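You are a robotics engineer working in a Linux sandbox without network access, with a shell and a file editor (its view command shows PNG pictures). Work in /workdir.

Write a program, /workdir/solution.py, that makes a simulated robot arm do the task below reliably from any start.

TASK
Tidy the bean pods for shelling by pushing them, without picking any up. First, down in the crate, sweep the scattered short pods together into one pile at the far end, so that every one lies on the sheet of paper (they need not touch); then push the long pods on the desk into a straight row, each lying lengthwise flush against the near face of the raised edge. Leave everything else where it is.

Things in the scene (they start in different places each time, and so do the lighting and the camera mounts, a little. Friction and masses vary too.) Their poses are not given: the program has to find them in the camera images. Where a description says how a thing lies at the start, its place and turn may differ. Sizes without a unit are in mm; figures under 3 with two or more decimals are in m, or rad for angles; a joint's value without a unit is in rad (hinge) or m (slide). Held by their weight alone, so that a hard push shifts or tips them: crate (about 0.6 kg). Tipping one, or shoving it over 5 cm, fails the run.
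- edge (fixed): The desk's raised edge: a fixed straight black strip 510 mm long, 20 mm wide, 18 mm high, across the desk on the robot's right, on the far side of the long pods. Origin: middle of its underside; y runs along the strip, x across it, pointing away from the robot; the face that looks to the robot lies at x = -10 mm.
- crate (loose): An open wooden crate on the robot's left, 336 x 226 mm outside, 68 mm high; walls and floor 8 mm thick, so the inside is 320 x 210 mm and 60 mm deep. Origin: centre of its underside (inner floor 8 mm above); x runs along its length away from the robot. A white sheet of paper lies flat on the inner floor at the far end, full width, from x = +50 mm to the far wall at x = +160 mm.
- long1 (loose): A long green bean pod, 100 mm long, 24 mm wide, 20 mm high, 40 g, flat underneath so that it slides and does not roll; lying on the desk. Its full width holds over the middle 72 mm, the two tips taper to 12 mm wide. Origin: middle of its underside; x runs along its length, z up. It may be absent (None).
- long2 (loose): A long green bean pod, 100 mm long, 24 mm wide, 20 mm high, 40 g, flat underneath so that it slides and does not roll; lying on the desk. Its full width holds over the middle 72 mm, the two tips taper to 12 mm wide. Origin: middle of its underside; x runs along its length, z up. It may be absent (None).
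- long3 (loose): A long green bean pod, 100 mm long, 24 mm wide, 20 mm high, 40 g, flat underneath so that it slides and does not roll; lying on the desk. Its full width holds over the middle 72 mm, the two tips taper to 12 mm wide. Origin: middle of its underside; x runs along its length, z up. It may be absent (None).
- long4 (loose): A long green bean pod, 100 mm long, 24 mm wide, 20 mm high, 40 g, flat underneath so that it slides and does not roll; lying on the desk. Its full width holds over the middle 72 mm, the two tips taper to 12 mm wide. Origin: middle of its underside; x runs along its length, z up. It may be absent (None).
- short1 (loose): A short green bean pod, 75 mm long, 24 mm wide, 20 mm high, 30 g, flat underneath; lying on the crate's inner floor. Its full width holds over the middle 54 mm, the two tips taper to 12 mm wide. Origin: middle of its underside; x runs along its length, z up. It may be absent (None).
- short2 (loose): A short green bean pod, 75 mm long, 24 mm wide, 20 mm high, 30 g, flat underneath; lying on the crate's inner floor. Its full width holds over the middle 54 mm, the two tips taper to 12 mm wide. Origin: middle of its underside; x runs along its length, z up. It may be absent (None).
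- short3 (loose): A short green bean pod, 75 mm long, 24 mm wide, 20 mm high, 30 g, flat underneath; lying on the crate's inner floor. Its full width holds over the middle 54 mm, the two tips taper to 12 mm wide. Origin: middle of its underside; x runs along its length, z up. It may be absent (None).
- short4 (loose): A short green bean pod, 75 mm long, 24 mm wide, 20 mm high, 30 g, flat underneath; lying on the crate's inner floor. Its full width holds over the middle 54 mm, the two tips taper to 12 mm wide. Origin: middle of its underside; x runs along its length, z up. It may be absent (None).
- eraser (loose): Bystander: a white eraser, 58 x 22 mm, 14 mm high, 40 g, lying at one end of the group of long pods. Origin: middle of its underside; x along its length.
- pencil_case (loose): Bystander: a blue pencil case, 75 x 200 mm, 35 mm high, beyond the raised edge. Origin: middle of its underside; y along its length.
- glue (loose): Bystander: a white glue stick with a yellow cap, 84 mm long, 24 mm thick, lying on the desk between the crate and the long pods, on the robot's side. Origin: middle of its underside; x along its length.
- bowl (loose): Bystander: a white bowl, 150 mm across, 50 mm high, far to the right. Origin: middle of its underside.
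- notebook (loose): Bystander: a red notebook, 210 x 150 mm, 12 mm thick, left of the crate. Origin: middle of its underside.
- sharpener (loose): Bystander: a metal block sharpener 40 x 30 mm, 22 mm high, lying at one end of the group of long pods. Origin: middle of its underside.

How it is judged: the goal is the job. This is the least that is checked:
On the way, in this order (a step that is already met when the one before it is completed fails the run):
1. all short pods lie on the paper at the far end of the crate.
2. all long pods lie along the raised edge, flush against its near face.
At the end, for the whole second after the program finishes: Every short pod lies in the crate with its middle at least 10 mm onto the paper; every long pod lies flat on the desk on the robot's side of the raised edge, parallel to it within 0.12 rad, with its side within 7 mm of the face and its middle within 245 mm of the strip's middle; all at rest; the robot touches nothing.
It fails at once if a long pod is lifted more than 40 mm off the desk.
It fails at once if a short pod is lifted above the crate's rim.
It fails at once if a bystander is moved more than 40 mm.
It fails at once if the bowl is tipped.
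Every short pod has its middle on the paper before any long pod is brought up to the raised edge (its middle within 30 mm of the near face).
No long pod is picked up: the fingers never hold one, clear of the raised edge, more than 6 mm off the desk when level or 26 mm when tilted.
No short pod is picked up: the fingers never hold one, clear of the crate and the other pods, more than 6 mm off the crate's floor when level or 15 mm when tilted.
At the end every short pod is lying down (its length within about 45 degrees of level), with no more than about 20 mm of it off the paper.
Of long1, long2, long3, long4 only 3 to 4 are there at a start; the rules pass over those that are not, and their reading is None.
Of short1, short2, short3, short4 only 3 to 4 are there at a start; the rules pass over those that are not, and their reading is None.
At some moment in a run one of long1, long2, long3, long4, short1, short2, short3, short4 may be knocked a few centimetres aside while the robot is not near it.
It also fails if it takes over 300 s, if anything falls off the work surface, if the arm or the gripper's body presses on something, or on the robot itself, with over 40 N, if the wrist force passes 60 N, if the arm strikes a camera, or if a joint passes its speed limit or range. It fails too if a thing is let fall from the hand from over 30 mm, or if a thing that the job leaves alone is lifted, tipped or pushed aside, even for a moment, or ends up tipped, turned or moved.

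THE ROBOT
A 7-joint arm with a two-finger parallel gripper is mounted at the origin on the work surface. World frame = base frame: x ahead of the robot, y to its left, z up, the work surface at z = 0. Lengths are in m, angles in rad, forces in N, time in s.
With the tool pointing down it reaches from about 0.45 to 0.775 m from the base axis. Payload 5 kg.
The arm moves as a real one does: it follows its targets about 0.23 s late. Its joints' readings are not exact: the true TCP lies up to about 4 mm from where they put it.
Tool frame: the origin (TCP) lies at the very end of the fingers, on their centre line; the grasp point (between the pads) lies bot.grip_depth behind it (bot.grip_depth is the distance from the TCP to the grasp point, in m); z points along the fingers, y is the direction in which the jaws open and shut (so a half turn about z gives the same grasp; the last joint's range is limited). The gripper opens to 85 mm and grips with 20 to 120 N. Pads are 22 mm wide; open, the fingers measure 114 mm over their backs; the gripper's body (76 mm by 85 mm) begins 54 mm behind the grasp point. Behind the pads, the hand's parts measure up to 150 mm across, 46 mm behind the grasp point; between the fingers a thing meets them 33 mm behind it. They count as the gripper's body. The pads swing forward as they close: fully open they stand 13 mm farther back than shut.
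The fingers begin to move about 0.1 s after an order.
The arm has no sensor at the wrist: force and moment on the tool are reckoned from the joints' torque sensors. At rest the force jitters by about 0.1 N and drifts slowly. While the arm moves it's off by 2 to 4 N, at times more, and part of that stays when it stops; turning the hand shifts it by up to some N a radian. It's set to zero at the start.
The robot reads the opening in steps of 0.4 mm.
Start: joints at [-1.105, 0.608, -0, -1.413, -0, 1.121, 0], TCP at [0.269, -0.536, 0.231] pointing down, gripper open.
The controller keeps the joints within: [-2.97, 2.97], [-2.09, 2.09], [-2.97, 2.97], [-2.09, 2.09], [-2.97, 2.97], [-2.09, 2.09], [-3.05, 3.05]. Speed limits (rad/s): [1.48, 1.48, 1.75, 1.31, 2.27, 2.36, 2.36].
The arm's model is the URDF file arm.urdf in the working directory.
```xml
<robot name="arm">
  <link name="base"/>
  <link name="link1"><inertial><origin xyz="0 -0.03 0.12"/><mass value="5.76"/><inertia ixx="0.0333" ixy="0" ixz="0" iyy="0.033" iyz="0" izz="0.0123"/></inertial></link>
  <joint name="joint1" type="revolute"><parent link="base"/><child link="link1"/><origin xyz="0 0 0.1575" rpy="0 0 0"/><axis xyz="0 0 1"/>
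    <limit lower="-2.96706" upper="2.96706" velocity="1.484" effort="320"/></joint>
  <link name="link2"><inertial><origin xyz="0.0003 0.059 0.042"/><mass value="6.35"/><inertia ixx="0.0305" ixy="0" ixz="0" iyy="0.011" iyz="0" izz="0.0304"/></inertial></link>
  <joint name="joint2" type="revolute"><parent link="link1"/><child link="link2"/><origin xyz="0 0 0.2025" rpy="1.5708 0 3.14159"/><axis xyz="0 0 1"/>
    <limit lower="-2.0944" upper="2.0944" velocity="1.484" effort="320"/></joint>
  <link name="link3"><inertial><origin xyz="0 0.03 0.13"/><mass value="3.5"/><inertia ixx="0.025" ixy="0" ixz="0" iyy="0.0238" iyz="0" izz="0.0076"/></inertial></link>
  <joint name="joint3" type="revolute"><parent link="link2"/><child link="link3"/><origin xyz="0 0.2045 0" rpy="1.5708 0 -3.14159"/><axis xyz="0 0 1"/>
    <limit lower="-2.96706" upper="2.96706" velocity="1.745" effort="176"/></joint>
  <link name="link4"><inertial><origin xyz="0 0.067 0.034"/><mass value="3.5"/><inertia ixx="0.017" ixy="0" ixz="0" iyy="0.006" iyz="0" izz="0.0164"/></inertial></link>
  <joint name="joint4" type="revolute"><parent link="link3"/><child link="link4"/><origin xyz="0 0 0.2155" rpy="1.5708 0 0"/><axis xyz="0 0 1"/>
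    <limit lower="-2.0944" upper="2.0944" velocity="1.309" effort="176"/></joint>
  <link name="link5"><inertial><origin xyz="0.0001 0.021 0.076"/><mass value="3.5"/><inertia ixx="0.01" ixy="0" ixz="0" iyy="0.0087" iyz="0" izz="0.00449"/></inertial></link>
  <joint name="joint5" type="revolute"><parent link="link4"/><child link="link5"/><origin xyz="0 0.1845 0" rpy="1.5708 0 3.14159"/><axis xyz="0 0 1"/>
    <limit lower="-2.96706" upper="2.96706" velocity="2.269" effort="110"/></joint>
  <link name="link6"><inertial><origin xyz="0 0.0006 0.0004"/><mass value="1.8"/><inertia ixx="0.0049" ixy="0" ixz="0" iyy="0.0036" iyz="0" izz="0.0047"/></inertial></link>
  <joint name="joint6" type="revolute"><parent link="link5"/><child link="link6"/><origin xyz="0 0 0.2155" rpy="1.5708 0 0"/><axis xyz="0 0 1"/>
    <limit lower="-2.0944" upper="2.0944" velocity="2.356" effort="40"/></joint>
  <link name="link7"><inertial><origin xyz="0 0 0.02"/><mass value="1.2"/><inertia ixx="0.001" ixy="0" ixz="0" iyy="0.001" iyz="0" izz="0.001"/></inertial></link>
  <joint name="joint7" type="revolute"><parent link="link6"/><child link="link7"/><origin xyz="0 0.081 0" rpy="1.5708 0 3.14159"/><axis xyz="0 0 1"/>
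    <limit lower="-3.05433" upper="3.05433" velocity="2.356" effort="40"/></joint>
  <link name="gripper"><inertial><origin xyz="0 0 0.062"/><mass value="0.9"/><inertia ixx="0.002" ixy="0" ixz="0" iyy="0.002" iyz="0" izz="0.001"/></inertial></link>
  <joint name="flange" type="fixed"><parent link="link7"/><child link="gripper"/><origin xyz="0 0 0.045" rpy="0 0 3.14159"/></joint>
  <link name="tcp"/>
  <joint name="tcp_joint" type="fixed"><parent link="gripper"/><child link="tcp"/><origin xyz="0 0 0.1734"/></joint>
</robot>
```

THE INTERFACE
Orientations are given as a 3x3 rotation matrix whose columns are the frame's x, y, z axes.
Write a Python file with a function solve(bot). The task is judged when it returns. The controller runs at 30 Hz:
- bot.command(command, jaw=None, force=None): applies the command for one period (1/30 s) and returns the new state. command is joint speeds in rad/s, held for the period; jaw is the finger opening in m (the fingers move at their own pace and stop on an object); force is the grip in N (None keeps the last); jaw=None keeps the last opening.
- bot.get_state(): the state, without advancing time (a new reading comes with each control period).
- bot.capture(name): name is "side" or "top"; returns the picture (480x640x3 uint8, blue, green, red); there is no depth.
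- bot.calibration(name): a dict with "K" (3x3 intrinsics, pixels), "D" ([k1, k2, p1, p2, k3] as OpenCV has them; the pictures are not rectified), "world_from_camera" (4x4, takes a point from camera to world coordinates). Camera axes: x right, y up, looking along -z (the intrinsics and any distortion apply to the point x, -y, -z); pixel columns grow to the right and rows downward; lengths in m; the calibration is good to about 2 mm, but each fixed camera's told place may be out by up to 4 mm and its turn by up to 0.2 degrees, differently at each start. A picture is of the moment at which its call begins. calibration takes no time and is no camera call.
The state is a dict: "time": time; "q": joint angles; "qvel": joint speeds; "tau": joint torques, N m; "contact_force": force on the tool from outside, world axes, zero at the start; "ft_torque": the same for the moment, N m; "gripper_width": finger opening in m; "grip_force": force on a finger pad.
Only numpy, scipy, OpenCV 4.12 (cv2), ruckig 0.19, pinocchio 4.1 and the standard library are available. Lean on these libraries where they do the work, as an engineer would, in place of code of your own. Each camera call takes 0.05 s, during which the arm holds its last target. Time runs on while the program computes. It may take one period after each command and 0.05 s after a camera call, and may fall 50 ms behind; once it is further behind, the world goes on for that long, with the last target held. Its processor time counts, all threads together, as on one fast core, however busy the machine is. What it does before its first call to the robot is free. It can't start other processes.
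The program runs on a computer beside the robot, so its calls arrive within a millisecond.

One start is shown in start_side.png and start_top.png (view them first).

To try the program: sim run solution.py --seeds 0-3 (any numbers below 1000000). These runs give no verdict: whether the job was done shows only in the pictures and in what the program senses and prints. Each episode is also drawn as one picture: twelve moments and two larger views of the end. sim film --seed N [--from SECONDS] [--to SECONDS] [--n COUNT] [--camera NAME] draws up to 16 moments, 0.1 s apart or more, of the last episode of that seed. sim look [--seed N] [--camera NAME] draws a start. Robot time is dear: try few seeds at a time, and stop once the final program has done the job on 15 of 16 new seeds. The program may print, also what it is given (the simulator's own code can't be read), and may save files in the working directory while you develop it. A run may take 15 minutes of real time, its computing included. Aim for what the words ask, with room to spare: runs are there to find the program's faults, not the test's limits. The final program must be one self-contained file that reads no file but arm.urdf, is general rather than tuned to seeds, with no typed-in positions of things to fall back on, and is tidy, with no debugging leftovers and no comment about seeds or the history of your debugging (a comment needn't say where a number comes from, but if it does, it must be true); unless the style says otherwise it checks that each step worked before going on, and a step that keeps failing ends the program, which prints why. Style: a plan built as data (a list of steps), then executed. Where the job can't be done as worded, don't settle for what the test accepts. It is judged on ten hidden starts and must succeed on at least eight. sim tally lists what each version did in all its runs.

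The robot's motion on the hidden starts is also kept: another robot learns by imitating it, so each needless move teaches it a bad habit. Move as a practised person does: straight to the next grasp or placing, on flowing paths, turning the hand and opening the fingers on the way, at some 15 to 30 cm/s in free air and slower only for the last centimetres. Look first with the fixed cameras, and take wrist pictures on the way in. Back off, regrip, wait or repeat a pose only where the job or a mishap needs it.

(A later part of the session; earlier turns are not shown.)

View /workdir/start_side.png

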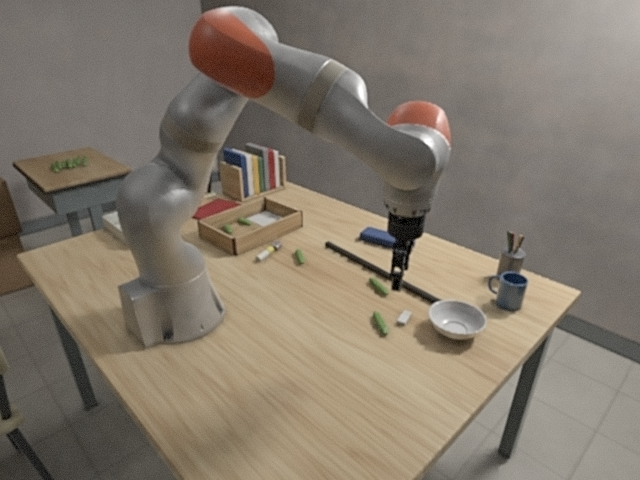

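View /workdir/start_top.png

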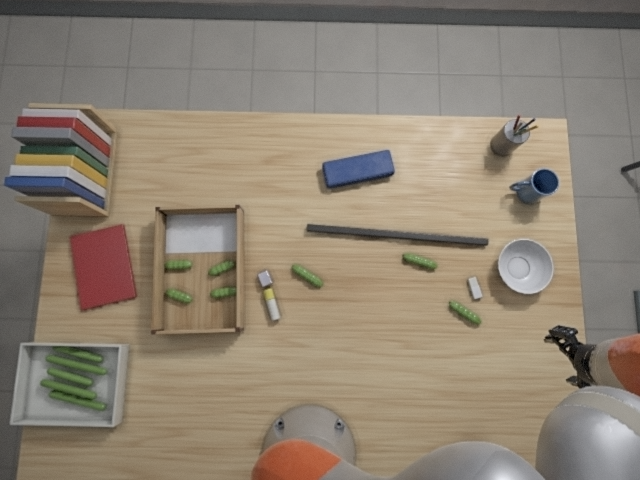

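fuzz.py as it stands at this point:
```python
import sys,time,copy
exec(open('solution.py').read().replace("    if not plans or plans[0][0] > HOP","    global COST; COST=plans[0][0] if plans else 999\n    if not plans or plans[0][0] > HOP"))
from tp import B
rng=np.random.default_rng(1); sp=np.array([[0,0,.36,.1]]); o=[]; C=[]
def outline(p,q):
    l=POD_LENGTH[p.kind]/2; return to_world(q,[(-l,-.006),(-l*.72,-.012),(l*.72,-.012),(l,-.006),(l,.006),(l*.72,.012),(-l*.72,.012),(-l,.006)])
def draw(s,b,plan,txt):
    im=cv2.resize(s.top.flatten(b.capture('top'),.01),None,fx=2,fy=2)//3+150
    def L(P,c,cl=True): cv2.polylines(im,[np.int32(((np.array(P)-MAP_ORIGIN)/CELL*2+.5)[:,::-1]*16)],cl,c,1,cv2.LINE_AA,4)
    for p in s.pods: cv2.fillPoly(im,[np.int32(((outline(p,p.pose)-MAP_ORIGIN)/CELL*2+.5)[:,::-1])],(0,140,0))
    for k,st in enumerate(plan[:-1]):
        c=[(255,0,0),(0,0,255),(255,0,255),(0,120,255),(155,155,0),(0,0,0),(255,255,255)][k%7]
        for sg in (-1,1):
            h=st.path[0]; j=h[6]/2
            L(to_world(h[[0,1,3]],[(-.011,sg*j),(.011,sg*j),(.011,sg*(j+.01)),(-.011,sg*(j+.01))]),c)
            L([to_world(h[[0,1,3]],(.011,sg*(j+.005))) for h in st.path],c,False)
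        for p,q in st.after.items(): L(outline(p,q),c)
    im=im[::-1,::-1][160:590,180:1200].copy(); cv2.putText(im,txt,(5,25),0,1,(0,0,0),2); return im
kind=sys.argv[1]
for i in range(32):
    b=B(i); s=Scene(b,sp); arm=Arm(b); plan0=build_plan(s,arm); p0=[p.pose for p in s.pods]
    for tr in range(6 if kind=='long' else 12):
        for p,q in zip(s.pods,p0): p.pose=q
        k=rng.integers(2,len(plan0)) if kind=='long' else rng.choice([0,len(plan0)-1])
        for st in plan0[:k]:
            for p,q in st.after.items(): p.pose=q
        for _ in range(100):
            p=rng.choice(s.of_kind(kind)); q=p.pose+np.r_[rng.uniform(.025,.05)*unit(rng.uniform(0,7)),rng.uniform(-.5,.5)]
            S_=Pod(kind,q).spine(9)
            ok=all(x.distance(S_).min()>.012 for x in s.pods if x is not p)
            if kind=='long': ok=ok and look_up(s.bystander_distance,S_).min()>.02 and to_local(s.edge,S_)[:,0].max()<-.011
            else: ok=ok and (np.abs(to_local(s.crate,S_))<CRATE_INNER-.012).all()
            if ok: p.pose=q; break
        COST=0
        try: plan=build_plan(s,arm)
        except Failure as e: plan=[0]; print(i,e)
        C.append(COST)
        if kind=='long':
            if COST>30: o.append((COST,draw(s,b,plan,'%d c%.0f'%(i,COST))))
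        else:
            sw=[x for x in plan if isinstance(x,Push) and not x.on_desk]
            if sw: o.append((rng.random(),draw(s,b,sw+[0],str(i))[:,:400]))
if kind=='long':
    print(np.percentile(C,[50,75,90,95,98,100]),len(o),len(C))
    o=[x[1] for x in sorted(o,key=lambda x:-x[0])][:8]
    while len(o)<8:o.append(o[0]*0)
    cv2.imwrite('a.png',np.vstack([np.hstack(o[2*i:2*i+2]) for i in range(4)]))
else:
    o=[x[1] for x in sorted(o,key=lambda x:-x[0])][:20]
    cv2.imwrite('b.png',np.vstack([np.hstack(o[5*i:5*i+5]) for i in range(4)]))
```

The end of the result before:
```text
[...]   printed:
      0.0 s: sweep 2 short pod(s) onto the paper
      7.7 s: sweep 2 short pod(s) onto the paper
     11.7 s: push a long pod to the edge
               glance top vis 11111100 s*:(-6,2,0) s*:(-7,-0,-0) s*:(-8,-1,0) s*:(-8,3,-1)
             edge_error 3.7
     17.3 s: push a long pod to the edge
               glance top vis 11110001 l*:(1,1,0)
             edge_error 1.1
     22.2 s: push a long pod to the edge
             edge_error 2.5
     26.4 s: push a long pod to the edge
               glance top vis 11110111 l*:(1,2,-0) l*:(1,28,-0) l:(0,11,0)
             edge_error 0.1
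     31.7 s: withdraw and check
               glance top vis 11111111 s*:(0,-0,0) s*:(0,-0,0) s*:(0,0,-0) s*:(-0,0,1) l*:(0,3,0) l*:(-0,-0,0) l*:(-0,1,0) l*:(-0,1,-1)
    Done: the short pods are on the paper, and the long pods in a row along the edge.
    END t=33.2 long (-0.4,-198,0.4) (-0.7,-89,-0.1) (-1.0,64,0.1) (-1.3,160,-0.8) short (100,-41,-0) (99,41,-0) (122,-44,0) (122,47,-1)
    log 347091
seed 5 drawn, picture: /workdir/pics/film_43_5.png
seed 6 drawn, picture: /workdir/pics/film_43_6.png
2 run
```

```bash
cd /workdir; sim tally | tail -3; ls -t logs | head -3; sim film --seed 2 --from 15 --to 24 --n 16 --camera side; cat > t3.py <<'E'
exec(open('fuzz.py').read().split("kind=sys.argv")[0])
b=B(3); s=Scene(b,sp); arm=Arm(b); plan=build_plan(s,arm); o=[draw(s,b,plan,'%.0f'%COST)]
for k in (3,):
  for st in plan[:k]:
    for p,q in st.after.items(): p.pose=q
p=list(plan[3].before)[0]; q=p.pose.copy()
for d in ((0,0,0),(.006,.004,.28),(0,-.005,0)):
    p.pose=q+d
    try: pl=build_plan(s,arm)
    except Failure as e: pl=[0]
    o.append(draw(s,b,pl,'%.0f'%COST))
cv2.imwrite('a.png',np.vstack([np.hstack(o[:2]),np.hstack(o[2:])]))
E
python t3.py
```

View /workdir/a.png

View /workdir/pics/film_47_2.png

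```text
version 5, dev.py: 4 runs, on seeds 100-103; peak wrist force 18 N, highest fall 0 mm, largest shift of a thing to be left alone 0 mm
version 6, dev.py: 6 runs, on seeds 0-2,4-6; peak wrist force 60 N, highest fall 2 mm, largest shift of a thing to be left alone 23 mm
The program as it stands hasn't run.
347091.pk
310125.pk
310771.pk
picture: /workdir/pics/part_1_2.png
```

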